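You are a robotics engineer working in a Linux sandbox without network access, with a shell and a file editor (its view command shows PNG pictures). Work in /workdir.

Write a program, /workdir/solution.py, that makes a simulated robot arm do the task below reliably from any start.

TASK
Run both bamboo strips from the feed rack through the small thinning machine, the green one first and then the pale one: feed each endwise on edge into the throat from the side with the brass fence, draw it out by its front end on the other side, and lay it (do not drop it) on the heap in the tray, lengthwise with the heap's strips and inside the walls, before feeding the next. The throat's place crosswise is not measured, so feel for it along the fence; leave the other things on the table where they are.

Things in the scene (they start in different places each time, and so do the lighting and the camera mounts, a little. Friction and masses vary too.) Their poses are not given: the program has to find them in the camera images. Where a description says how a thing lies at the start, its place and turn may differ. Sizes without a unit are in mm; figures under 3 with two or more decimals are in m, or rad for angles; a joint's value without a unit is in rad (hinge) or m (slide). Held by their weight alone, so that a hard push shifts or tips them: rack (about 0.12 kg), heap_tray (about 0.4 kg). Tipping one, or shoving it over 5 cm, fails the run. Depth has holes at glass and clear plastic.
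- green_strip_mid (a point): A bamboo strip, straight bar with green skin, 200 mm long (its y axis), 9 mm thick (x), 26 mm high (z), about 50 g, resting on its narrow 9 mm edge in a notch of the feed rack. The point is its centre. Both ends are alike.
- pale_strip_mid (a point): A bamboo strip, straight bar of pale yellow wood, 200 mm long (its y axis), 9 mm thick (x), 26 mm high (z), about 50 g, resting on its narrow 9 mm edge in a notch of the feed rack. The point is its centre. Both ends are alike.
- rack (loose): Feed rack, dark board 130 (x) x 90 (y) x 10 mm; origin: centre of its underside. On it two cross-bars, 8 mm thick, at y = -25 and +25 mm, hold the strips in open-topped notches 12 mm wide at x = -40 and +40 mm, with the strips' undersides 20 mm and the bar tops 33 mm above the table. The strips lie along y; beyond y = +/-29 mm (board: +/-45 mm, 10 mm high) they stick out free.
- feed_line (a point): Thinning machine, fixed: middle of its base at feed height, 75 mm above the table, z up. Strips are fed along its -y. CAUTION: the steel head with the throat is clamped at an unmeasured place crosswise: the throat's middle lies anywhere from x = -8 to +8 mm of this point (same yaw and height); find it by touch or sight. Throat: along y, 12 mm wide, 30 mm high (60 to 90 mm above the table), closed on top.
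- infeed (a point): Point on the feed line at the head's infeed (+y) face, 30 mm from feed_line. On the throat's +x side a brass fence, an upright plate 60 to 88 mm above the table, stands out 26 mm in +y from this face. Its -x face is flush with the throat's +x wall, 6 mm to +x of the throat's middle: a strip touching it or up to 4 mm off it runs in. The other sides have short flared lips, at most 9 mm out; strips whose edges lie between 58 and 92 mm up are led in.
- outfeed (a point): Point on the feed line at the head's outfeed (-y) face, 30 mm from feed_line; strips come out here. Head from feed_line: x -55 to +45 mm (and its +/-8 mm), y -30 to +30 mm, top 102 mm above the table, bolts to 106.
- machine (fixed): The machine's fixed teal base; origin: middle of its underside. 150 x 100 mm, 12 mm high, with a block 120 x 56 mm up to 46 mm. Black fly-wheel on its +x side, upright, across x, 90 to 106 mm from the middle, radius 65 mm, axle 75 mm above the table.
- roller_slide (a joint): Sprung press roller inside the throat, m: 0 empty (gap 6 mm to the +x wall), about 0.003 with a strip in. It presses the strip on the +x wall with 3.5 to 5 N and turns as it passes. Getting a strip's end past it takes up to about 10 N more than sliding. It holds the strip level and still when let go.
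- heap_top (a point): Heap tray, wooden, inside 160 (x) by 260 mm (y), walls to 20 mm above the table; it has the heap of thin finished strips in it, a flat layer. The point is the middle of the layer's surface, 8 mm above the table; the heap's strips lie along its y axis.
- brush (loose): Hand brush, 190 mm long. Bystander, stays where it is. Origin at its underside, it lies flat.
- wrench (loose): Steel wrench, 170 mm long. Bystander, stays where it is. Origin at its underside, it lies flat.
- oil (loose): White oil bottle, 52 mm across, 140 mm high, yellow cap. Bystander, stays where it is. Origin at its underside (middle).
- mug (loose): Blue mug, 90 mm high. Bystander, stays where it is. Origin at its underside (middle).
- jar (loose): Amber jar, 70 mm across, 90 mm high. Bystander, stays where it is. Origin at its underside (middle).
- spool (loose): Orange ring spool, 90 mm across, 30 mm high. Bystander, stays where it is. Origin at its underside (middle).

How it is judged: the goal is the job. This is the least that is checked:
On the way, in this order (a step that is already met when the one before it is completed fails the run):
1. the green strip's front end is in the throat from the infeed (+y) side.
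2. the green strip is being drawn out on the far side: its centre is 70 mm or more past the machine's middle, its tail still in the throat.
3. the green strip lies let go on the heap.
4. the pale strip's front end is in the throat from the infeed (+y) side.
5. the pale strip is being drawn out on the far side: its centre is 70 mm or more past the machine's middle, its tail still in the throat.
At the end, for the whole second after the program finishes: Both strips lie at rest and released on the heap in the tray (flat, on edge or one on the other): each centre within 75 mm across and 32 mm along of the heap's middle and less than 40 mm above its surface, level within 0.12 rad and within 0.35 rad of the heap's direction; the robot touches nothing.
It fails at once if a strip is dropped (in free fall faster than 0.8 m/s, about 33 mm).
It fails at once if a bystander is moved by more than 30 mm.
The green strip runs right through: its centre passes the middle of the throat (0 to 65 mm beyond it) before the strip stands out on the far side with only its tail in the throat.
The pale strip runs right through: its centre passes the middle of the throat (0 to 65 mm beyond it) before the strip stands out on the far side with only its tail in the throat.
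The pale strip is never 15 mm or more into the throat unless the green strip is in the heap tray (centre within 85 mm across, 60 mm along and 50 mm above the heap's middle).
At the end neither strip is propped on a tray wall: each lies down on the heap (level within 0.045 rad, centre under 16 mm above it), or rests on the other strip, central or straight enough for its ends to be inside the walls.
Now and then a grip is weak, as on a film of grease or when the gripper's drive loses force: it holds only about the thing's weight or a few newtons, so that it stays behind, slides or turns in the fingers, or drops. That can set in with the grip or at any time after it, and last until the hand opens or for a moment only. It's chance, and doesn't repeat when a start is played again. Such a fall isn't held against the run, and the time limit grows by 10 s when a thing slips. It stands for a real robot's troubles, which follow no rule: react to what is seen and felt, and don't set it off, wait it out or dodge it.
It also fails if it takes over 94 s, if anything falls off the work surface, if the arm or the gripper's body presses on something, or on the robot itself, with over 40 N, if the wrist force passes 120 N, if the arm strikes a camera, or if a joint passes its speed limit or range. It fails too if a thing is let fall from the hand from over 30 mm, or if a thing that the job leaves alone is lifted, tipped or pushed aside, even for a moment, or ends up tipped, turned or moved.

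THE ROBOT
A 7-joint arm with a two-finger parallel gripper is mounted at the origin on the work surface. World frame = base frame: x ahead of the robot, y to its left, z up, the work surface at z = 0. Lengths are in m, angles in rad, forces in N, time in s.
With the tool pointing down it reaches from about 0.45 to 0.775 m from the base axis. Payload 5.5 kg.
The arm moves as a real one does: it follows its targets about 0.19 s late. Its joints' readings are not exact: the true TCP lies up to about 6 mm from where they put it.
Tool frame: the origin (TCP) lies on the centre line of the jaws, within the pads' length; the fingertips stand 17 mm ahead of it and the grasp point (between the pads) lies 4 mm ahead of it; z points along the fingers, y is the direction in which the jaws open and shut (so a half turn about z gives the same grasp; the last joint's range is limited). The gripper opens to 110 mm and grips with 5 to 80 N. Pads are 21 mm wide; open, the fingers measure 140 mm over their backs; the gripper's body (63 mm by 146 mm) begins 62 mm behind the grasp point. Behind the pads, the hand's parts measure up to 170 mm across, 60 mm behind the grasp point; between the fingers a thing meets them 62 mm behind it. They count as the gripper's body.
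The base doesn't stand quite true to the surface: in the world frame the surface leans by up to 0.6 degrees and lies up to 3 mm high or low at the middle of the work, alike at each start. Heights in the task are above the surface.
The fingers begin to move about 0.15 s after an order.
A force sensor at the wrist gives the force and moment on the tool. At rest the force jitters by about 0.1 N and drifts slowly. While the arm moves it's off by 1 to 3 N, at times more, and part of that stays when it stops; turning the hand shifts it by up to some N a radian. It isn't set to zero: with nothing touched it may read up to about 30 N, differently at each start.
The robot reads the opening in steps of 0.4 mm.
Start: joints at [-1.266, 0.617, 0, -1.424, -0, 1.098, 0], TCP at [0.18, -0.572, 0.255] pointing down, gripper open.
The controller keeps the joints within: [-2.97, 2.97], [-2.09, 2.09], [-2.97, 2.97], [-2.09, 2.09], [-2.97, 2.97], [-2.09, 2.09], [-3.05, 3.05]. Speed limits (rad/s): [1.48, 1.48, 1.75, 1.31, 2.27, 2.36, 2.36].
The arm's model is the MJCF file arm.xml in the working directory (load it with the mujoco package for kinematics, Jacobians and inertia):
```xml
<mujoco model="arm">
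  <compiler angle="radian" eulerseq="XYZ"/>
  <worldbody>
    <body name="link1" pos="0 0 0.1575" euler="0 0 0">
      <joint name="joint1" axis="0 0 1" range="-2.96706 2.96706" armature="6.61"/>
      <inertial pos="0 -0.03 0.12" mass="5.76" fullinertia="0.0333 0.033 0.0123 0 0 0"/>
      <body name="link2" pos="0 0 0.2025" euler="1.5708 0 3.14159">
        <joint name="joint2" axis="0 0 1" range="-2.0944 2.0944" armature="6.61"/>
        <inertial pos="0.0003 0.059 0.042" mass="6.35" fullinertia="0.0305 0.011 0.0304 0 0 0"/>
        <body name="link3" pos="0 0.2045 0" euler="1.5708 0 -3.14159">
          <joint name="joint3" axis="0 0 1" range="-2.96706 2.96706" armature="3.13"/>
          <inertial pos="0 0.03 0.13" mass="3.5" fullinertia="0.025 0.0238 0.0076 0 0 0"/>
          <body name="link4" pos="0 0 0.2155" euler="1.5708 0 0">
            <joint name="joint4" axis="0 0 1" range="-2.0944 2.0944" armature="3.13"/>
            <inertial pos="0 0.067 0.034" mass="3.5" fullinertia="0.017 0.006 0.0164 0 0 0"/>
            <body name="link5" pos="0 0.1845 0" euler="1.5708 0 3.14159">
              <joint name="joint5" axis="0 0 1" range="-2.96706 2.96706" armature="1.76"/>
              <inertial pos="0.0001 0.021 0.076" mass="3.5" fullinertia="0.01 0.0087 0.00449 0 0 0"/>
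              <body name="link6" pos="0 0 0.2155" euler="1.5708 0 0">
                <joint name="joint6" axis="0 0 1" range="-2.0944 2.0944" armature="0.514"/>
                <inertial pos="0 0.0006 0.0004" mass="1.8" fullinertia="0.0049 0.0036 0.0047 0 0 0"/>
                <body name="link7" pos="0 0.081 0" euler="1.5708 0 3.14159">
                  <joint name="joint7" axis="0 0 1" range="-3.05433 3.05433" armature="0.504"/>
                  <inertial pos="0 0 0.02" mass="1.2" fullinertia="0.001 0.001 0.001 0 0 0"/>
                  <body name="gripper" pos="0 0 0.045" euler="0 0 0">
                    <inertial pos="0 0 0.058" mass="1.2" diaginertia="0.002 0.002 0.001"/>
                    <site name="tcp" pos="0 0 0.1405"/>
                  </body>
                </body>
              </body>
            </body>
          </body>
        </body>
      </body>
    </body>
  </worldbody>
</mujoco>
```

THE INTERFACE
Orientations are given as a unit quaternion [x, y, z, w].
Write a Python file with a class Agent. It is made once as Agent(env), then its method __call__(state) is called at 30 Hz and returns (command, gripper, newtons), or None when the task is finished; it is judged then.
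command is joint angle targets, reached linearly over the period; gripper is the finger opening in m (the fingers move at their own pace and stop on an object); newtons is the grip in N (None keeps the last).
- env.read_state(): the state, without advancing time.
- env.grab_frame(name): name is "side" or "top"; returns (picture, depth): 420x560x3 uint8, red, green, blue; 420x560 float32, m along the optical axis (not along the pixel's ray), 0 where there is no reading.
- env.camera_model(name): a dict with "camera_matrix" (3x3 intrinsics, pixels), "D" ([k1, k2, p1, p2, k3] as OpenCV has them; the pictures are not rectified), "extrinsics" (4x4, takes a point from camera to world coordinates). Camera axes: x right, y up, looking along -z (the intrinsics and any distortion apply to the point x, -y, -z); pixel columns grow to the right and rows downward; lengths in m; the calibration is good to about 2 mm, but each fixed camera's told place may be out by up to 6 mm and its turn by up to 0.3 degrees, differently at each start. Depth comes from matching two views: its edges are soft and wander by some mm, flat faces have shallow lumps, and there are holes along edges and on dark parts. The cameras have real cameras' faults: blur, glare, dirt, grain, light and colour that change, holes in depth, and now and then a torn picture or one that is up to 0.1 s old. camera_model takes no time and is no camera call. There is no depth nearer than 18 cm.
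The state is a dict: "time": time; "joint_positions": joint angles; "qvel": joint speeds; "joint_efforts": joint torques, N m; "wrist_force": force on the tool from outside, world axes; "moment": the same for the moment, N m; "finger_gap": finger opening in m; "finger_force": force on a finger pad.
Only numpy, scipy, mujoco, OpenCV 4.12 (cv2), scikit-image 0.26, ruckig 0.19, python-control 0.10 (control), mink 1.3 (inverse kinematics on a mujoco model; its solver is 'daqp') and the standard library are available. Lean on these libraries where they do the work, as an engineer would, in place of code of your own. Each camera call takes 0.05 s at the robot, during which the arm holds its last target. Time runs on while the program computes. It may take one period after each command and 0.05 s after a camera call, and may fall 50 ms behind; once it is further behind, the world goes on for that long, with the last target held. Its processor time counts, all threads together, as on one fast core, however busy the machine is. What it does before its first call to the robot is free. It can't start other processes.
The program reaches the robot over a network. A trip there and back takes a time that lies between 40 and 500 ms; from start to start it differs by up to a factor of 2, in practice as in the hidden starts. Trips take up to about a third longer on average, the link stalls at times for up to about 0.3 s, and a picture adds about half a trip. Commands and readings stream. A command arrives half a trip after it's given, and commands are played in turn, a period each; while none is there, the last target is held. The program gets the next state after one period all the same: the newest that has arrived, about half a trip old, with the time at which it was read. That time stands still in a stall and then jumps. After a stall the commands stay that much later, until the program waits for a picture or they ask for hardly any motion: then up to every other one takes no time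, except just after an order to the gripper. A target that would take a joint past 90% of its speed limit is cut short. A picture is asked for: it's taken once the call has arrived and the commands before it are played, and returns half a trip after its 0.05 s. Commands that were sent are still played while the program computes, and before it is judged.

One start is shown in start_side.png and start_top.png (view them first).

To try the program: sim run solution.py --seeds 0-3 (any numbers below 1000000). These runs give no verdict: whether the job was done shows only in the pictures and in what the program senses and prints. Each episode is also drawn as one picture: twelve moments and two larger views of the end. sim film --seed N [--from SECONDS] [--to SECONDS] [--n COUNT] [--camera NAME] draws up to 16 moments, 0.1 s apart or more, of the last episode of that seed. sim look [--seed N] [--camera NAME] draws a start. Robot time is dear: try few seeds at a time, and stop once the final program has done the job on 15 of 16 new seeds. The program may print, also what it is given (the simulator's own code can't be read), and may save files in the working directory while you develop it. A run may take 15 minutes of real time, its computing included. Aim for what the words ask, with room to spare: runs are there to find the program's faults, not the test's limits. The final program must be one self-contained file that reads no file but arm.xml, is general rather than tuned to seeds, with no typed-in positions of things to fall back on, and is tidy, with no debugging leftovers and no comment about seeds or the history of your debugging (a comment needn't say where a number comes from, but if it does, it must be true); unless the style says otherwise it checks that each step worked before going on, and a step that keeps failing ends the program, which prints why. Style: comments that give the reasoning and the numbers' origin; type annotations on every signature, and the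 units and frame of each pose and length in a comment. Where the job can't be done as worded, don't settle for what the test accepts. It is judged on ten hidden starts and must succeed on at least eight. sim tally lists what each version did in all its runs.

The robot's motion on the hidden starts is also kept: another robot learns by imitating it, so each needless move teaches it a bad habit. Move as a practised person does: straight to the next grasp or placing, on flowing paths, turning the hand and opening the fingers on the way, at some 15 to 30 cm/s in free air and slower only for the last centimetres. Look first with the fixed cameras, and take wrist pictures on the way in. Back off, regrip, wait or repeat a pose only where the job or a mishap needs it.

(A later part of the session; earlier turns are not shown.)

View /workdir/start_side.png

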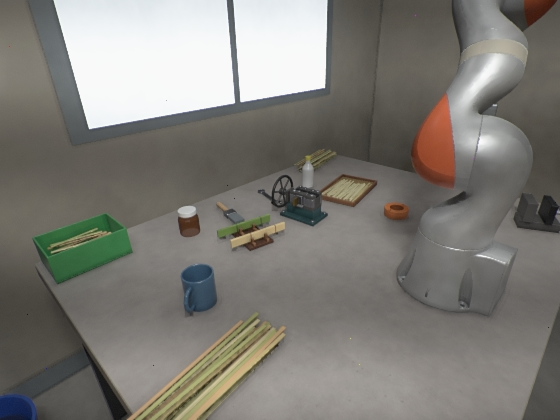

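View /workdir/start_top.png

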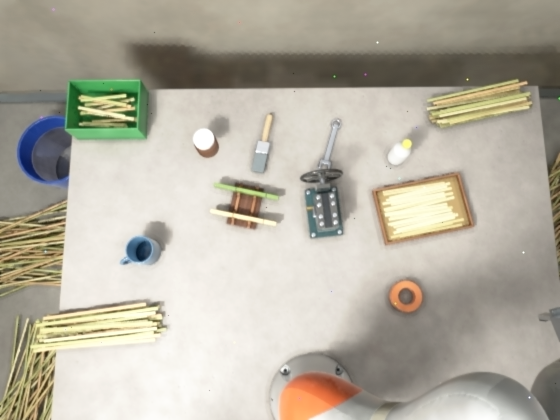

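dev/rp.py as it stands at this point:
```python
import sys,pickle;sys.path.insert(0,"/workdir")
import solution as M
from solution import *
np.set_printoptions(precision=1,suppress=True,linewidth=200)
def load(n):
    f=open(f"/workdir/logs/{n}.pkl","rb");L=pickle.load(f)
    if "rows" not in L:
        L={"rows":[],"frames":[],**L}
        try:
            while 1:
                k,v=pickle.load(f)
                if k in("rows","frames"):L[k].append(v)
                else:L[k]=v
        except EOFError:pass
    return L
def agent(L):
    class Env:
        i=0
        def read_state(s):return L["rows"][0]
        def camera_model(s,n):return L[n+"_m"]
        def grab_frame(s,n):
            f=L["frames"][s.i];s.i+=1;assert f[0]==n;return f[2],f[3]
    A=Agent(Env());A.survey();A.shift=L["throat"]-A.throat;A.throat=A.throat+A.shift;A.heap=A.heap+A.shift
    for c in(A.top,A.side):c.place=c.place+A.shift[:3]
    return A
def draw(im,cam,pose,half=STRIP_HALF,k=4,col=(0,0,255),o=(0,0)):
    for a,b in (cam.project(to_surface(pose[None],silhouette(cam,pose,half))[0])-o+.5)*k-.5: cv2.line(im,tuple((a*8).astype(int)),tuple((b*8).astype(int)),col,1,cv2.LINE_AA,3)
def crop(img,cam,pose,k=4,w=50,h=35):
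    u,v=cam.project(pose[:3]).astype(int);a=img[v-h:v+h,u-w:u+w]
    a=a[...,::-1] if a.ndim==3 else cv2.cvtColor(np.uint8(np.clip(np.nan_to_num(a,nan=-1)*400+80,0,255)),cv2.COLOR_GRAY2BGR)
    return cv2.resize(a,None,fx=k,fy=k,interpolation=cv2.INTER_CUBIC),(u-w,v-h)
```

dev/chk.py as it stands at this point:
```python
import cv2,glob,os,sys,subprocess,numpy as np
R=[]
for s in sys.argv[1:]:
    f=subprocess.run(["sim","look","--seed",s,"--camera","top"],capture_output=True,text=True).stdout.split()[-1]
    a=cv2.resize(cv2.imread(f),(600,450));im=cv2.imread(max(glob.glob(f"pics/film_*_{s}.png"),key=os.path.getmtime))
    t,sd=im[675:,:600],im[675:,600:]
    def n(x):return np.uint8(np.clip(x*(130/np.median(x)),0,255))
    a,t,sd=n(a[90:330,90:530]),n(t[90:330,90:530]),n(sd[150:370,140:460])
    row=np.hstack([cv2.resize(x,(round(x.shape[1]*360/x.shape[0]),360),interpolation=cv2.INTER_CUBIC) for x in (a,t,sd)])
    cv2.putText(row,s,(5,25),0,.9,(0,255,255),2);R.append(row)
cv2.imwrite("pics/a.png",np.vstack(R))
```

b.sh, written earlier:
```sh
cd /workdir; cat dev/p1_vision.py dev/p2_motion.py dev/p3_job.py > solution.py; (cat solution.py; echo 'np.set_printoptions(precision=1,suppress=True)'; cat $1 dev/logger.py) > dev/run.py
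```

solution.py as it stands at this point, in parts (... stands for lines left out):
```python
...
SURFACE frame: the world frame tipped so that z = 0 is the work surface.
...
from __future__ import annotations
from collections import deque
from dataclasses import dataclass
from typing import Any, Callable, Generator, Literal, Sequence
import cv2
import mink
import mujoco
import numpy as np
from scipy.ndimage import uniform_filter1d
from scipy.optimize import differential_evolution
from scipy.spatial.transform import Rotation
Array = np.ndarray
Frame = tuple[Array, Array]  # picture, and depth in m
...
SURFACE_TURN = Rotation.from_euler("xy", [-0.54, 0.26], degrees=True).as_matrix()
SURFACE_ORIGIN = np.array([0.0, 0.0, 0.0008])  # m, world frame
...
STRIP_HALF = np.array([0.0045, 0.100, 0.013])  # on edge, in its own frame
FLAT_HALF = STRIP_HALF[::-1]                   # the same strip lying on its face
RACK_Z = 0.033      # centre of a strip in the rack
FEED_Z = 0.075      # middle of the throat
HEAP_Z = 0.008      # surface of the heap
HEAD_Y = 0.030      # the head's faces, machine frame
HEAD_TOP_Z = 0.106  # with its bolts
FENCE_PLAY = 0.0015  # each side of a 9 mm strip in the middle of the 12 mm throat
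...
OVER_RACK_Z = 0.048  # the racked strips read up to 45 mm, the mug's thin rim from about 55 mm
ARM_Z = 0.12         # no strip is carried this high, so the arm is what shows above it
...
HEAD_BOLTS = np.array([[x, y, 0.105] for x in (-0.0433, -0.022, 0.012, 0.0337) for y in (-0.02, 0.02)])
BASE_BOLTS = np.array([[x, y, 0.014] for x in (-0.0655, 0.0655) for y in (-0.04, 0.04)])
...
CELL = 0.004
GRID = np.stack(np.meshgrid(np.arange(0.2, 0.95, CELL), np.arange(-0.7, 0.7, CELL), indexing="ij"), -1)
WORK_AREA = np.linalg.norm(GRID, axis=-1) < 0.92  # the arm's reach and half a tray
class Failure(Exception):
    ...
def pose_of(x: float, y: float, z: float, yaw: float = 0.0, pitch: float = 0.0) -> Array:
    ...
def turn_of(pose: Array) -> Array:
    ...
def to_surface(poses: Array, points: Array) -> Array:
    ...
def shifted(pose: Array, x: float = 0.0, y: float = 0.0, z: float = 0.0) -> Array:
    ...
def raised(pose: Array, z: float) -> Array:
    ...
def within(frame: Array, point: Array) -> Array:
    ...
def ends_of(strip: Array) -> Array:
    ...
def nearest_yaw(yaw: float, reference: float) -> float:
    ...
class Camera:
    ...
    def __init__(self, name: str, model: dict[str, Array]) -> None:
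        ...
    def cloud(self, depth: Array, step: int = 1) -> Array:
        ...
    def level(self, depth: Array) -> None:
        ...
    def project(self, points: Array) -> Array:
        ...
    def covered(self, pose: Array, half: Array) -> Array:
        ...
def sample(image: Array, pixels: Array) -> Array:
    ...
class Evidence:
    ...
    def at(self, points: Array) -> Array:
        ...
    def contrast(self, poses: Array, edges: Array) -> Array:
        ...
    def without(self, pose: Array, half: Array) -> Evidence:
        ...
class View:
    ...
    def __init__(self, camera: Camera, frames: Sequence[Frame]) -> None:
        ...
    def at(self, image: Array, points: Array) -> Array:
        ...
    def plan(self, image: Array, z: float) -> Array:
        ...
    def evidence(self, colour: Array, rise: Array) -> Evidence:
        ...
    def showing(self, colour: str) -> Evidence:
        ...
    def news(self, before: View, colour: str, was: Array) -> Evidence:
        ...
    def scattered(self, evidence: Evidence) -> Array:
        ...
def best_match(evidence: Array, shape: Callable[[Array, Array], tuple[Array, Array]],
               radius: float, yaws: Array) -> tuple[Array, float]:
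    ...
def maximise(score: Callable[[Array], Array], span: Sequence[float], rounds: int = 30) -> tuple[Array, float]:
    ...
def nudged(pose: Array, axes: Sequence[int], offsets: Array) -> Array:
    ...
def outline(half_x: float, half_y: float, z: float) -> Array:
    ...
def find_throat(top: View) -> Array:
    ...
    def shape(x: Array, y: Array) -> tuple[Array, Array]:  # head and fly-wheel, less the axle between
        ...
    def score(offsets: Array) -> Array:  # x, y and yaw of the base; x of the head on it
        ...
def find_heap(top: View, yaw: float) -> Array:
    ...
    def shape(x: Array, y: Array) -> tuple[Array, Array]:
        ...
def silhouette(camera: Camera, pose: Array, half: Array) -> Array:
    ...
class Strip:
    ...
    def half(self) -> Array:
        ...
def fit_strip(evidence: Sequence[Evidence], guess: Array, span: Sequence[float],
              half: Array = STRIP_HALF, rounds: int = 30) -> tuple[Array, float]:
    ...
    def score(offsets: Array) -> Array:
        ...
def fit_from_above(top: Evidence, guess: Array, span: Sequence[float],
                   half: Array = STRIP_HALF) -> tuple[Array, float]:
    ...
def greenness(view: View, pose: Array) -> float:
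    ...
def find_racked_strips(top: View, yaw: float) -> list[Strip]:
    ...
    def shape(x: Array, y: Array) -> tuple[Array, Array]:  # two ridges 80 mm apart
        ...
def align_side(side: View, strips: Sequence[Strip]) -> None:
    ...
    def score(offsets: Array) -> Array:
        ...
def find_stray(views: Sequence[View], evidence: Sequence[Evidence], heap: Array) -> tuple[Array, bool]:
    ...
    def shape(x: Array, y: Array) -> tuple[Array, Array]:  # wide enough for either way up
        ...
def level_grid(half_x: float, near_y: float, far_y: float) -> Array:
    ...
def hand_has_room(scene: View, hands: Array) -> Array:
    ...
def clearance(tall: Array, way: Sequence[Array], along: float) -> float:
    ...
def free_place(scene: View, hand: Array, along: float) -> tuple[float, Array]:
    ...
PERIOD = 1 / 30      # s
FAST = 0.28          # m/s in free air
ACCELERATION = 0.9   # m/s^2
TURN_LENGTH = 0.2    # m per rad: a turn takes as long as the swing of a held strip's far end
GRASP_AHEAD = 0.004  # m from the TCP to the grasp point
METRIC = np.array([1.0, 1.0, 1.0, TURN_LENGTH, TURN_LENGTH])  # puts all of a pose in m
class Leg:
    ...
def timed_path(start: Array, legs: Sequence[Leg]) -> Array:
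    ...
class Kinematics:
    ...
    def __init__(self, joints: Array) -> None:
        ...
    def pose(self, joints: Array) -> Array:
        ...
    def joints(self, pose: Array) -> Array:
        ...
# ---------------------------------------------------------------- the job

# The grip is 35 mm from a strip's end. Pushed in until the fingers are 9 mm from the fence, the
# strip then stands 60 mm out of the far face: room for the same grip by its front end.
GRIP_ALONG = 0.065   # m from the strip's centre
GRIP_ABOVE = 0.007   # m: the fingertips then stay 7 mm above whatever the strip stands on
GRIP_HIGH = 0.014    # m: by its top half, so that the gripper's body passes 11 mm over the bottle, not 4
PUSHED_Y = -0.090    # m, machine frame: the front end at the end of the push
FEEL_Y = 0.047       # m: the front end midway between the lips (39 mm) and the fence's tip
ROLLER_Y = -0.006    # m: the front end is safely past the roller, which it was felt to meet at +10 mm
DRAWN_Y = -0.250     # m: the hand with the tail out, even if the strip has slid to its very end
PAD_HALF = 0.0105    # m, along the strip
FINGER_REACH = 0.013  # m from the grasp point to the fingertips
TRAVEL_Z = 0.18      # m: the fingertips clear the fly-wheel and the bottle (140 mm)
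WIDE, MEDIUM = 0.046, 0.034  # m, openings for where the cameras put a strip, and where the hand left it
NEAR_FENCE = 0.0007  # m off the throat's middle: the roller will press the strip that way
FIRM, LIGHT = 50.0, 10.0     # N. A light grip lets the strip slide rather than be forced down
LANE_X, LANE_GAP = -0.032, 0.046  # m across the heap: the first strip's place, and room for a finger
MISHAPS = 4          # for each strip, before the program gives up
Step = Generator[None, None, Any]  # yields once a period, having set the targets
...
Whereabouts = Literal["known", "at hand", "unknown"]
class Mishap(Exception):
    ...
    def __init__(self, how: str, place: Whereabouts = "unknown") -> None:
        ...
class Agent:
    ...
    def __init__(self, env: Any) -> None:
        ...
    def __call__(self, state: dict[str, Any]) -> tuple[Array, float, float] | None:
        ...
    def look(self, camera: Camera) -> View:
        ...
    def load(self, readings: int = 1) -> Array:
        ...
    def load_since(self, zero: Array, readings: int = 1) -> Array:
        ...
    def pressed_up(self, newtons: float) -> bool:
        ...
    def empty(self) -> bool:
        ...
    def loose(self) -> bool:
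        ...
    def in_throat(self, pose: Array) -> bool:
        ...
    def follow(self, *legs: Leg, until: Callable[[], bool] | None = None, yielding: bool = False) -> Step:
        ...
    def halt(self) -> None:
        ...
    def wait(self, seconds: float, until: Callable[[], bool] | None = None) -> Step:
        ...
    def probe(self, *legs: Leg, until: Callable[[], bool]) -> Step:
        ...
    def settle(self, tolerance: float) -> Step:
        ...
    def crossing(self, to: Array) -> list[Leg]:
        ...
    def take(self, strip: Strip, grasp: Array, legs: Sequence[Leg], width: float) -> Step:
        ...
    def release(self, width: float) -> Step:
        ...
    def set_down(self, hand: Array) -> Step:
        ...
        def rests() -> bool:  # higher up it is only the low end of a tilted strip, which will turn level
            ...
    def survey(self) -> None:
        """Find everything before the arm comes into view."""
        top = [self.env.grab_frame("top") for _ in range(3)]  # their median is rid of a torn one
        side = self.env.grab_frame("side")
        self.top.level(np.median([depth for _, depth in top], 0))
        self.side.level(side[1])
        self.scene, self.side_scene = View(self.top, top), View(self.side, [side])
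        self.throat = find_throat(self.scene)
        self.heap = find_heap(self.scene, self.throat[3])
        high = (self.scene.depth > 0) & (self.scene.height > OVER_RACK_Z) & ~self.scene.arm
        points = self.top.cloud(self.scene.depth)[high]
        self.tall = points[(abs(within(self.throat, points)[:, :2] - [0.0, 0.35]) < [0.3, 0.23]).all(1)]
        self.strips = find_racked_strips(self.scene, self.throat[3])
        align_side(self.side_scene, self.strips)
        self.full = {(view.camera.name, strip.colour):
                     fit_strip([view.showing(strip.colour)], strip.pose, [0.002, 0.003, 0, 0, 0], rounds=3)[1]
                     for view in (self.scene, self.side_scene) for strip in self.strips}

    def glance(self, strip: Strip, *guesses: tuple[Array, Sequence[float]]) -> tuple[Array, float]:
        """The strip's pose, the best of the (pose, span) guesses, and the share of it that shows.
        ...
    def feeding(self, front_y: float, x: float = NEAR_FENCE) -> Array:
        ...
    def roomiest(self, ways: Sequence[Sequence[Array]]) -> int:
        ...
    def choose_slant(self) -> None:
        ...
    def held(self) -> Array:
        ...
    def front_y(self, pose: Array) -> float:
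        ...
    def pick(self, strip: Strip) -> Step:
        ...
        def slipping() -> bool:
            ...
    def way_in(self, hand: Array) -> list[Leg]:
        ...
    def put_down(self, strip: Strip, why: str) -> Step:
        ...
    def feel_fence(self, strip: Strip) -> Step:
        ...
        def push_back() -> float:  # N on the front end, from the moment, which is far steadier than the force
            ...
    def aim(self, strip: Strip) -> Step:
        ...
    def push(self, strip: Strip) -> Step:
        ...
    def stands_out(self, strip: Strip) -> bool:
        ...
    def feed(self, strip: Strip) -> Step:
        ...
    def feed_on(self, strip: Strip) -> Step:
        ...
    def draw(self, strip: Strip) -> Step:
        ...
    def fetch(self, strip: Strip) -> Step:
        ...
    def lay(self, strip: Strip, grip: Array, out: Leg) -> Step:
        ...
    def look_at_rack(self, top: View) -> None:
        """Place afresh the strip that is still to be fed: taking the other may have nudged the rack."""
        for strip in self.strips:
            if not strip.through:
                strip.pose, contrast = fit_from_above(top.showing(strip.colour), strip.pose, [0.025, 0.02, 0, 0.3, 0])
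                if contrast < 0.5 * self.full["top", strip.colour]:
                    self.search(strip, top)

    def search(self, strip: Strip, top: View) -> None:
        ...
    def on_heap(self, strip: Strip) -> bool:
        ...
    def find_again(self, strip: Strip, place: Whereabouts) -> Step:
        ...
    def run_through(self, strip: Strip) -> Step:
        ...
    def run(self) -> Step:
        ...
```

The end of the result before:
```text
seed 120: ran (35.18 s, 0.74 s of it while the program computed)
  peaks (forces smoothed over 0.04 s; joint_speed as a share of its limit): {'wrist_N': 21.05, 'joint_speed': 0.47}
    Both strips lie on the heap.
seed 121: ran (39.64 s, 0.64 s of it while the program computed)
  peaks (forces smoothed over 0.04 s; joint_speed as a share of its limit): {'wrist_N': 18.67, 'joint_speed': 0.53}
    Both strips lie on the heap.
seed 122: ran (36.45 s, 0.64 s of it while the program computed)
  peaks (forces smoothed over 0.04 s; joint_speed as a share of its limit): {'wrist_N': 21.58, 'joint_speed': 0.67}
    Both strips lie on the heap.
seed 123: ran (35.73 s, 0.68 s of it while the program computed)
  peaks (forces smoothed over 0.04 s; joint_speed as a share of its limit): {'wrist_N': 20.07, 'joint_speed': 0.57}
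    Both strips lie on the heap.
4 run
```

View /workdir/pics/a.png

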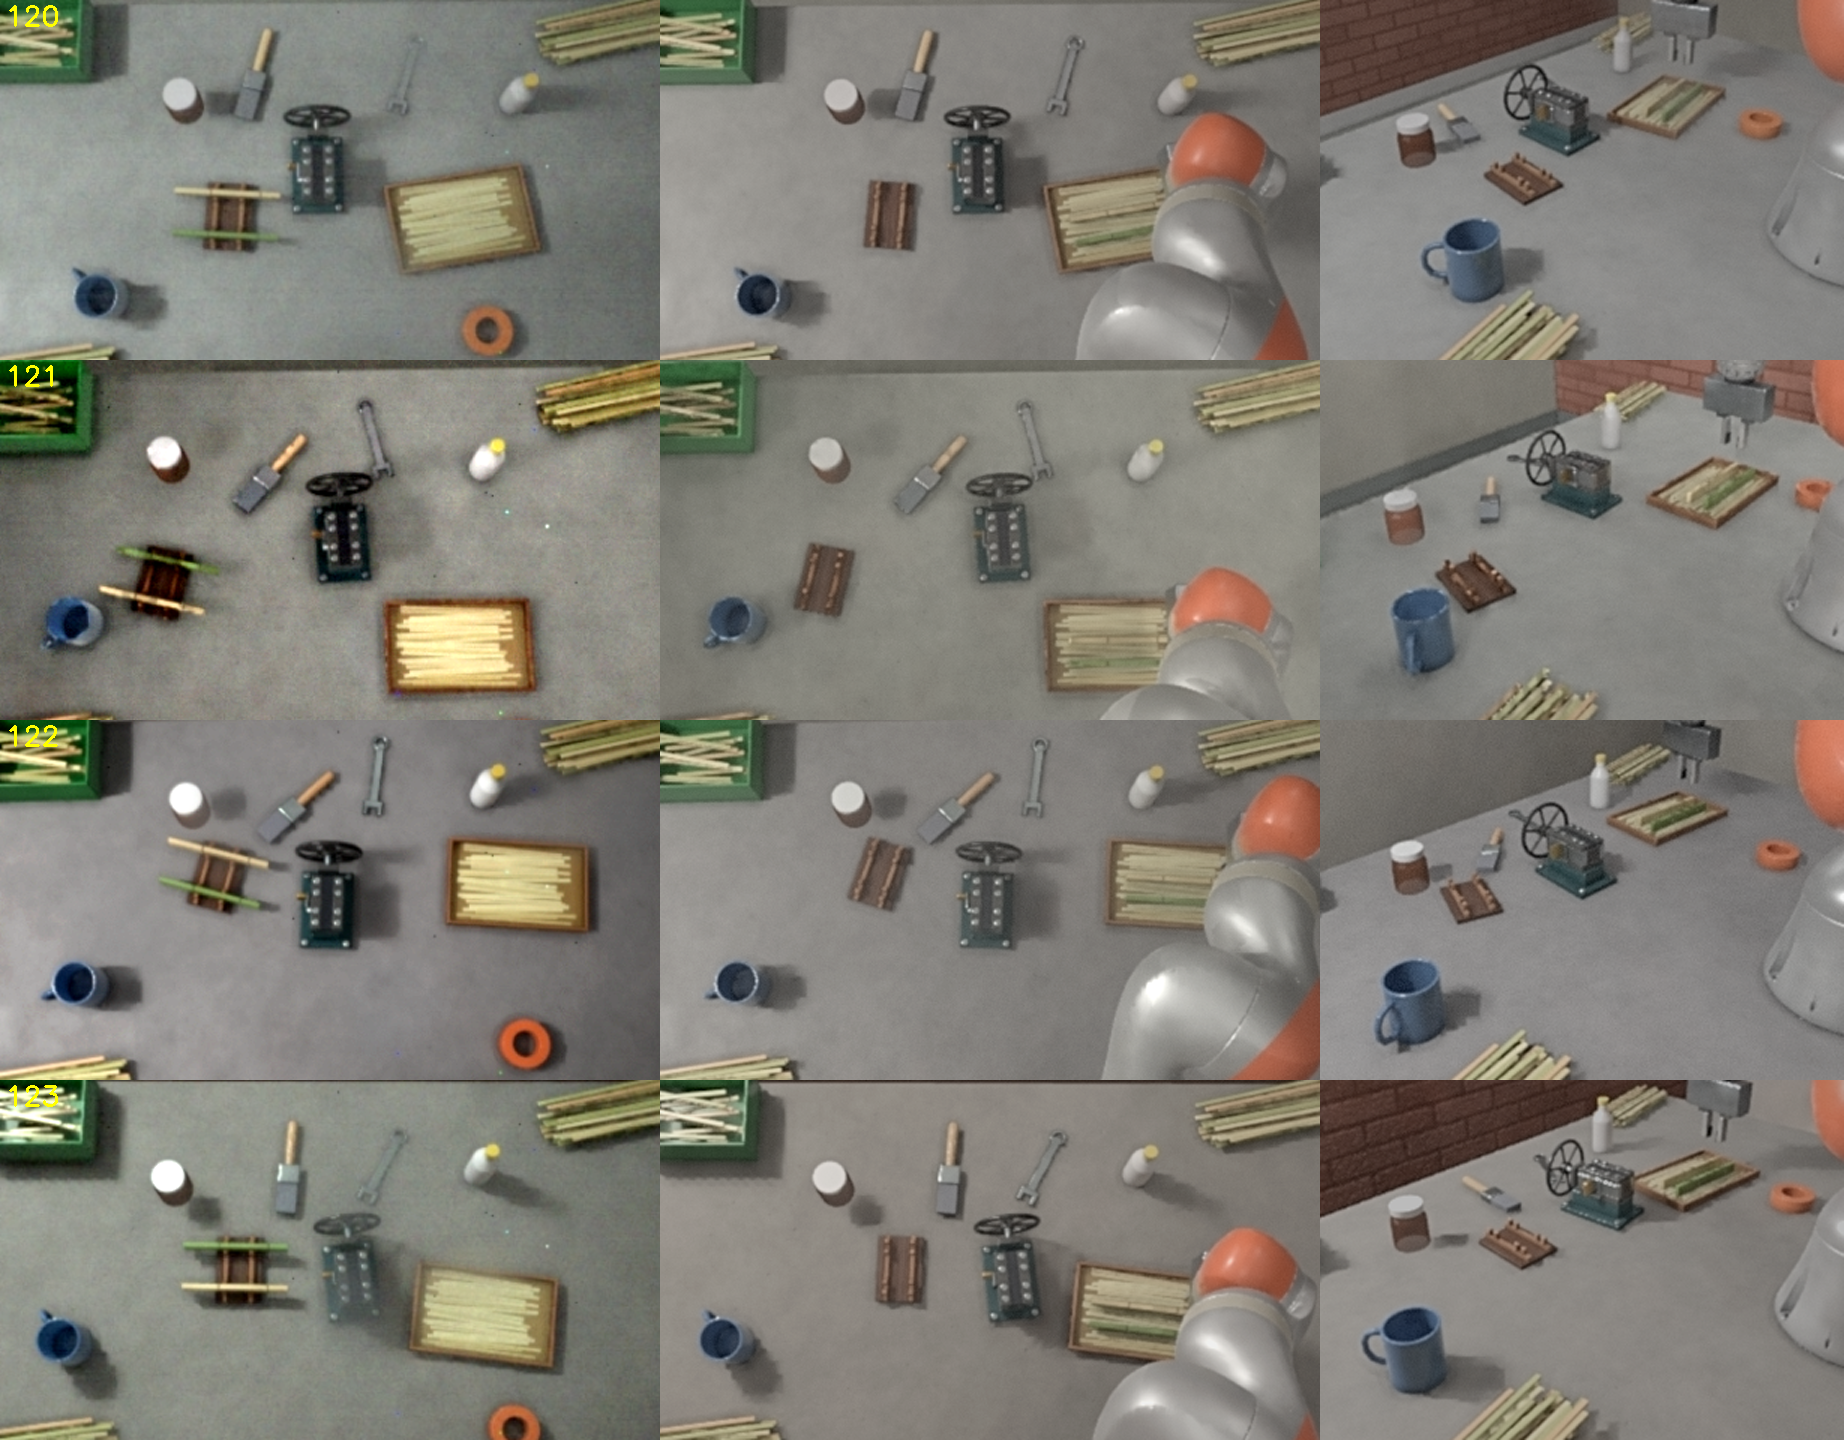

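```bash
cd /workdir && md5sum solution.py; sim tally | tail -40; python - <<'E'
import ast
t=ast.parse(open("solution.py").read())
for n in ast.walk(t):
    if isinstance(n,ast.FunctionDef):
        if n.returns is None or any(a.annotation is None for a in n.args.args+([n.args.vararg] if n.args.vararg else [])+n.args.kwonlyargs if a.arg!="self"):print("unannotated",n.name)
E
grep -n -i "seed\|debug\|open(\|print(" solution.py; for c in $(grep -o "^[A-Z_]\{3,\}" solution.py); do [ $(grep -c "\b$c\b" solution.py) -lt 2 ] && echo unused $c; done; wc -l solution.py
```

```text
737550edc1a2b425ce3a215509597287  solution.py
versions 1-15: 40 runs
version 16, dev/run_a.py: 1 runs, on seeds 1; peak wrist force 60 N, highest fall 24 mm, largest shift of a thing to be left alone 244 mm
version 17, dev/run_b.py: 1 runs, on seeds 9; peak wrist force 19 N, highest fall 36 mm, largest shift of a thing to be left alone 13 mm
version 18, dev/run_a.py: 1 runs, on seeds 1; peak wrist force 21 N, highest fall 21 mm, largest shift of a thing to be left alone 1 mm
version 19, dev/run_b.py: 1 runs, on seeds 9; peak wrist force 41 N, highest fall 0 mm, largest shift of a thing to be left alone 9 mm
version 20, dev/run_a.py: 1 runs, on seeds 1; peak wrist force 21 N, highest fall 0 mm, largest shift of a thing to be left alone 0 mm
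version 21, dev/run_a.py: 1 runs, on seeds 9; peak wrist force 19 N, highest fall 0 mm, largest shift of a thing to be left alone 10 mm
version 22, solution.py: 4 runs, on seeds 100-103; peak wrist force 23 N, highest fall 1 mm, largest shift of a thing to be left alone 17 mm
version 23, dev/run.py: 2 runs, on seeds 100-101; peak wrist force 23 N, highest fall 0 mm, largest shift of a thing to be left alone 18 mm
version 24, solution.py: 4 runs, on seeds 104-107; peak wrist force 22 N, highest fall 0 mm, largest shift of a thing to be left alone 15 mm
version 25, dev/run.py: 3 runs, on seeds 2006,2023,2028; peak wrist force 21 N, highest fall 1 mm, largest shift of a thing to be left alone 13 mm
version 26, dev/run.py: 1 runs, on seeds 2006; peak wrist force 19 N, highest fall 0 mm, largest shift of a thing to be left alone 11 mm
version 27, solution.py as it stands: 16 runs, on seeds 108-123; peak wrist force 22 N, highest fall 1 mm, largest shift of a thing to be left alone 16 mm
692:            print(f"Stopped: {failure}.")
1184:                print(f"The {strip.colour} strip: {mishap}.")
1198:        print("Both strips lie on the heap.")
unused SURFACE
1198 solution.py
```

```bash
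cd /workdir && cat > dev/t20.py <<'E'
from rp import *
import glob,os
seen=set()
for f in sorted(glob.glob("/workdir/logs/*.pkl"),key=os.path.getmtime)[::-1][:60]:
    try:L=load(os.path.basename(f)[:-4]);A=agent(L)
    except Exception:continue
    key=tuple((A.heap[:2]*30).round())
    if key in seen:continue
    R=L["rows"];i=1;out=[]
    lay=[(j,fr) for j,fr in enumerate(L["frames"]) if j>3 and fr[0]=="top" and "draw/lay" in R[fr[1]-1]["phase"]]
    if not lay:continue
    seen.add(key)
    while i<len(R):
        if R[i]["phase"].startswith("feed/pick/take") and R[i]["finger_gap"]<.04<=R[i-1]["finger_gap"]:
            T=turn_of(R[i]["hand"]);z=np.mean([r["moment"] for r in R[i-1:i+2]],0);j=i
            c=None
            while R[j]["finger_force"]<25 and j<i+40:
                m=(R[j]["moment"]-z)@T
                if c is None and abs(m[1])>.05:c=np.sign(m[1])*(R[j]["finger_gap"]-.009)/2*1e3
                j+=1
            out.append(c or 0.)
        i+=1
    p=A.strips[1].pose+A.shift;v=View(A.top,[lay[0][1][2:]]);q,_=fit_from_above(v.showing("pale"),p,[.025,.02,0,.3,0])
    print(f[-15:],"fence %5.1f"%(within(A.throat,A.throat+A.shift)[0]*1e3),"first touch",np.array(out),"pale moved",within(p,q)[:2]*1e3,"%.1f deg"%np.degrees(q[3]-p[3]),"green at",A.strips[0].pose[:2]*1e3,"%.0f"%np.degrees(p[3]))
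E
python dev/t20.py; python dev/plot.py 29512_9945 5.3 8
```

View /workdir/pics/a.png

```text
29684_13898.pkl fence  -4.5 first touch [3.4 0.  0. ] pale moved [7.4 1.3] 2.6 deg green at [493.9 264. ] -3
/29512_9944.pkl fence   5.1 first touch [-0.2  0.2] pale moved [-1.1  0. ] -0.0 deg green at [524.3 263.2] 6
/29512_9948.pkl fence   4.7 first touch [-0.2  0.   0. ] pale moved [-2.7 -0. ] 0.1 deg green at [612.2 217.7] -6
28619_31637.pkl fence   1.5 first touch [3.7 2.  0. ] pale moved [ 8.  -1.4] 4.0 deg green at [555.5 220. ] -32
28619_31638.pkl fence   3.0 first touch [0. 0.] pale moved [-0.2 -0. ] 0.0 deg green at [682.4 210. ] 1
28429_24879.pkl fence  -7.2 first touch [3.7 0.  0.  0. ] pale moved [ 9.  -0.5] 3.0 deg green at [388.4 207.3] 19
28071_22737.pkl fence   0.7 first touch [0. 0. 0.] pale moved [0.6 0. ] 0.2 deg green at [494.4 215.2] 12
27756_14050.pkl fence   3.8 first touch [-1.7  0.2  0. ] pale moved [ 0.5 -0. ] -0.7 deg green at [632.1 302.4] 9
/27394_8267.pkl fence  -1.8 first touch [2.8 0.  0.  0.  0.  0. ] pale moved [4.6 1.1] 1.6 deg green at [579.1 339.8] -3
/27394_8262.pkl fence  -3.3 first touch [3.7 0.  0.4] pale moved [ 6.8 -0.8] 1.4 deg green at [450.6 248.1] -11
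/27394_8268.pkl fence   2.5 first touch [0. 0.] pale moved [0. 1.] -0.1 deg green at [373.  247.1] -5
/27302_6936.pkl fence  -2.1 first touch [2.8 1.5 0.2] pale moved [ 1.9 -2.1] -2.0 deg green at [435.5 368.1] 9
/27186_5686.pkl fence  -0.5 first touch [2.2 3.9 0. ] pale moved [4.2 2.8] -2.3 deg green at [536.8 359.6] -23
26900_30854.pkl fence   0.3 first touch [0.2 1.3] pale moved [4.7 0.9] -1.8 deg green at [405. 229.] -36
26754_23815.pkl fence  -4.2 first touch [5.  0.5 0.2] pale moved [8.1 2.2] 1.2 deg green at [594.9 249.5] -31
26754_23817.pkl fence  -2.1 first touch [2.8 0.4 0. ] pale moved [ 6.1 -0. ] -0.0 deg green at [543.3 193.2] -21
26754_23812.pkl fence  -4.3 first touch [5.4 1.1] pale moved [ 9.5 -0.4] 3.4 deg green at [627.8 198.8] -43
```

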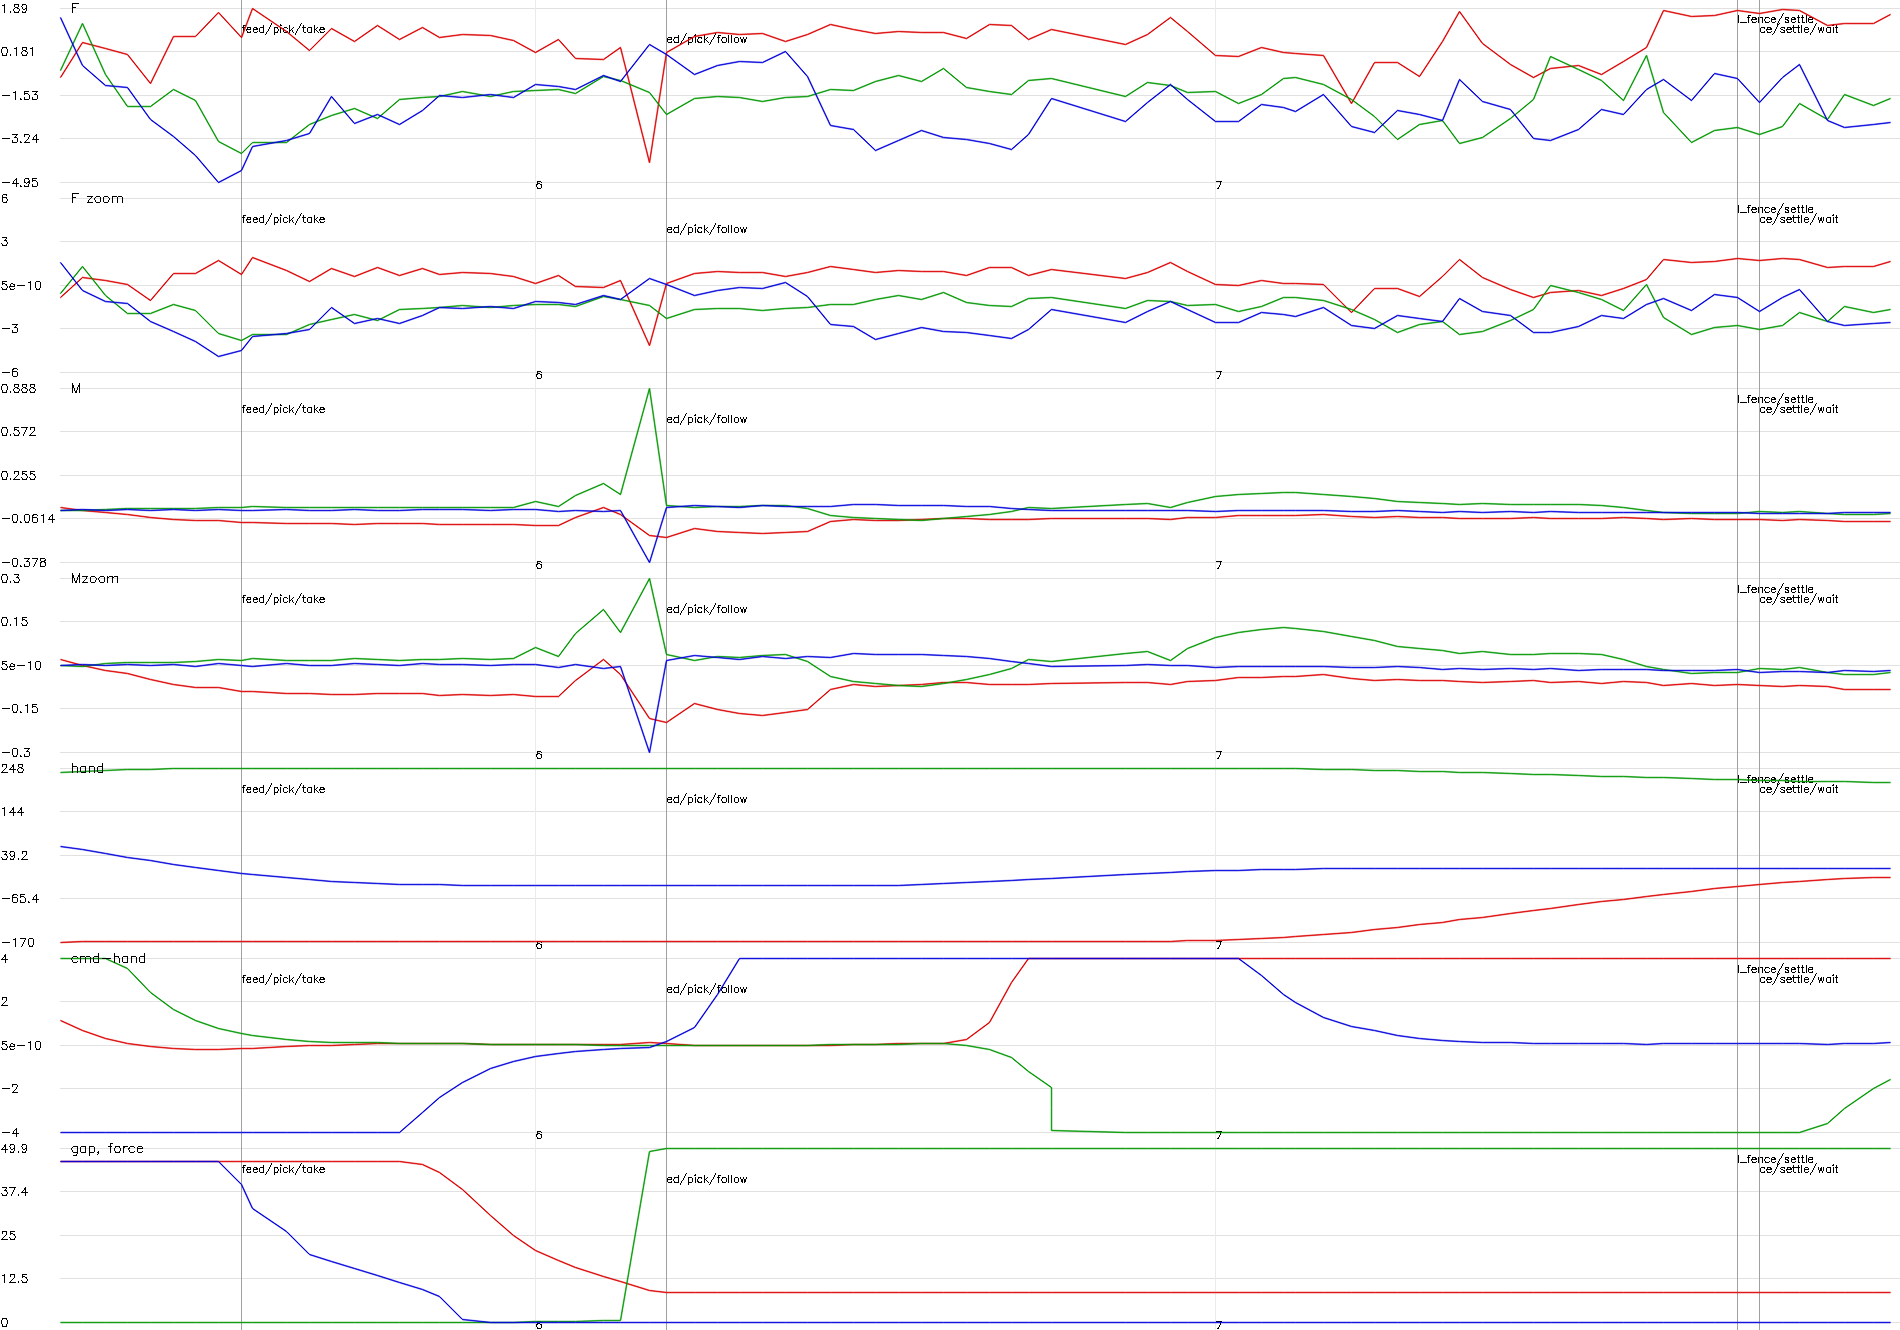

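```bash
cd /workdir && cat > dev/t21.py <<'E'
from rp import *
import glob,os,solution as M
al=M.align_side;S=[]
def spy(side,st):
    p=side.camera.place.copy();al(side,st);S.append(side.camera.place-p)
M.align_side=spy
seen=set();D=[]
for f in sorted(glob.glob("/workdir/logs/*.pkl"),key=os.path.getmtime)[::-1][:70]:
    try:L=load(os.path.basename(f)[:-4]);A=agent(L)
    except Exception:continue
    key=tuple((A.heap[:2]*30).round())
    if key in seen or not abs(A.shift).any() or abs(A.shift[3])>1e-6:continue
    seen.add(key);D.append(np.r_[A.shift[0],S[-1],A.top.floor]*1e3);print(f[-15:],D[-1])
D=np.array(D);np.set_printoptions(precision=2);print(D.mean(0),D.std(0),np.corrcoef(D.T)[0],A.top.place)
X=np.c_[D[:,1],np.ones(len(D))];c=np.linalg.lstsq(X,D[:,0],rcond=None)[0];print(c,(D[:,0]-X@c).std())
E
python dev/t21.py
```

```text
29684_13898.pkl [-4.5  4.   3.6  0.3 -1.9]
/29512_9944.pkl [ 5.1 -1.5 -1.  -0.6 -1.2]
/29512_9948.pkl [ 4.7 -3.5 -3.8  0.6  1.6]
28619_31637.pkl [ 1.5 -2.8 -4.1  2.3  4.1]
28619_31638.pkl [ 3.   1.6  2.2 -1.1 -2.8]
28429_24879.pkl [-7.2  2.1  1.7  0.4  0.1]
28071_22737.pkl [ 0.7  0.8  2.9 -3.   2. ]
27756_14050.pkl [ 3.7 -5.  -3.9 -1.4 -2.5]
/27394_8267.pkl [-1.8 -3.4 -5.4  3.2 -4.3]
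/27394_8262.pkl [-3.3  4.2  3.9  0.   0.3]
/27394_8268.pkl [ 2.5 -0.4  0.8 -1.9  0.8]
/27302_6936.pkl [-2.1  1.7  2.  -0.5 -0.6]
/27186_5686.pkl [-0.5 -1.2 -0.2 -1.2  0.2]
26900_30854.pkl [ 0.3 -5.7 -2.6 -3.7  1. ]
26754_23815.pkl [-4.2 -0.1 -2.4  3.2  1.3]
26754_23817.pkl [-2.1  0.4 -0.8  1.8  2.8]
26754_23812.pkl [-4.3  3.3  1.3  2.7  2.8]
[-0.5  -0.33 -0.35  0.08  0.23] [3.48 2.92 2.85 2.01 2.16] [ 1.   -0.61 -0.4  -0.42 -0.1 ] [0.26 0.08 1.42]
[-0.72 -0.74] 2.7680481502104413
```

```bash
cd /workdir && cp solution.py dev/v_737550.py && python - <<'E'
p='dev/p3_job.py';s=open(p).read()
def r(a,b):
    global s
    assert s.count(a)==1,a
    s=s.replace(a,b)
r('''PUSHED_Y = -0.090''','''RACK_BIAS = -0.0035  # m along its own x: where the fingers meet a racked strip, on average, from where it is seen
PUSHED_Y = -0.090''')
r('''for strip in self.strips}
''','''for strip in self.strips}
        for strip in self.strips:
            strip.pose = shifted(strip.racked, x=RACK_BIAS)
''')
r('''                strip.pose, contrast = fit_from_above(top.showing(strip.colour), strip.pose, [0.025, 0.02, 0, 0.3, 0])
''','''                seen, contrast = fit_from_above(top.showing(strip.colour), strip.racked, [0.025, 0.02, 0, 0.3, 0])
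                strip.pose = shifted(seen, x=RACK_BIAS)
''')
open(p,'w').write(s)
E
sh dev/b.sh; python -m pyflakes solution.py; awk 'length>120{print FNR}' solution.py; md5sum solution.py; sim run solution.py --seeds 124-127 | grep -v "drawn\|printed:"; sim tally | tail -1; python dev/chk.py 124 125 126 127
```

View /workdir/pics/a.png

```text
f11c47043689c6c8a602f074b80d900c  solution.py
seed 124: ran (37.03 s, 0.64 s of it while the program computed)
  peaks (forces smoothed over 0.04 s; joint_speed as a share of its limit): {'wrist_N': 18.64, 'joint_speed': 0.46}
    Both strips lie on the heap.
seed 125: ran (44.02 s, 0.67 s of it while the program computed)
  peaks (forces smoothed over 0.04 s; joint_speed as a share of its limit): {'wrist_N': 18.52, 'joint_speed': 0.49}
    The pale strip: it stayed behind as the hand pulled.
    The pale strip: it stayed behind as the hand pulled.
    Both strips lie on the heap.
seed 126: ran (38.75 s, 0.66 s of it while the program computed)
  peaks (forces smoothed over 0.04 s; joint_speed as a share of its limit): {'wrist_N': 22.11, 'joint_speed': 0.47}
    Both strips lie on the heap.
seed 127: ran (36.08 s, 0.61 s of it while the program computed)
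  peaks (forces smoothed over 0.04 s; joint_speed as a share of its limit): {'wrist_N': 20.88, 'joint_speed': 0.47}
    Both strips lie on the heap.
4 run
version 28, solution.py as it stands: 4 runs, on seeds 124-127; peak wrist force 22 N, highest fall 0 mm, largest shift of a thing to be left alone 8 mm
```

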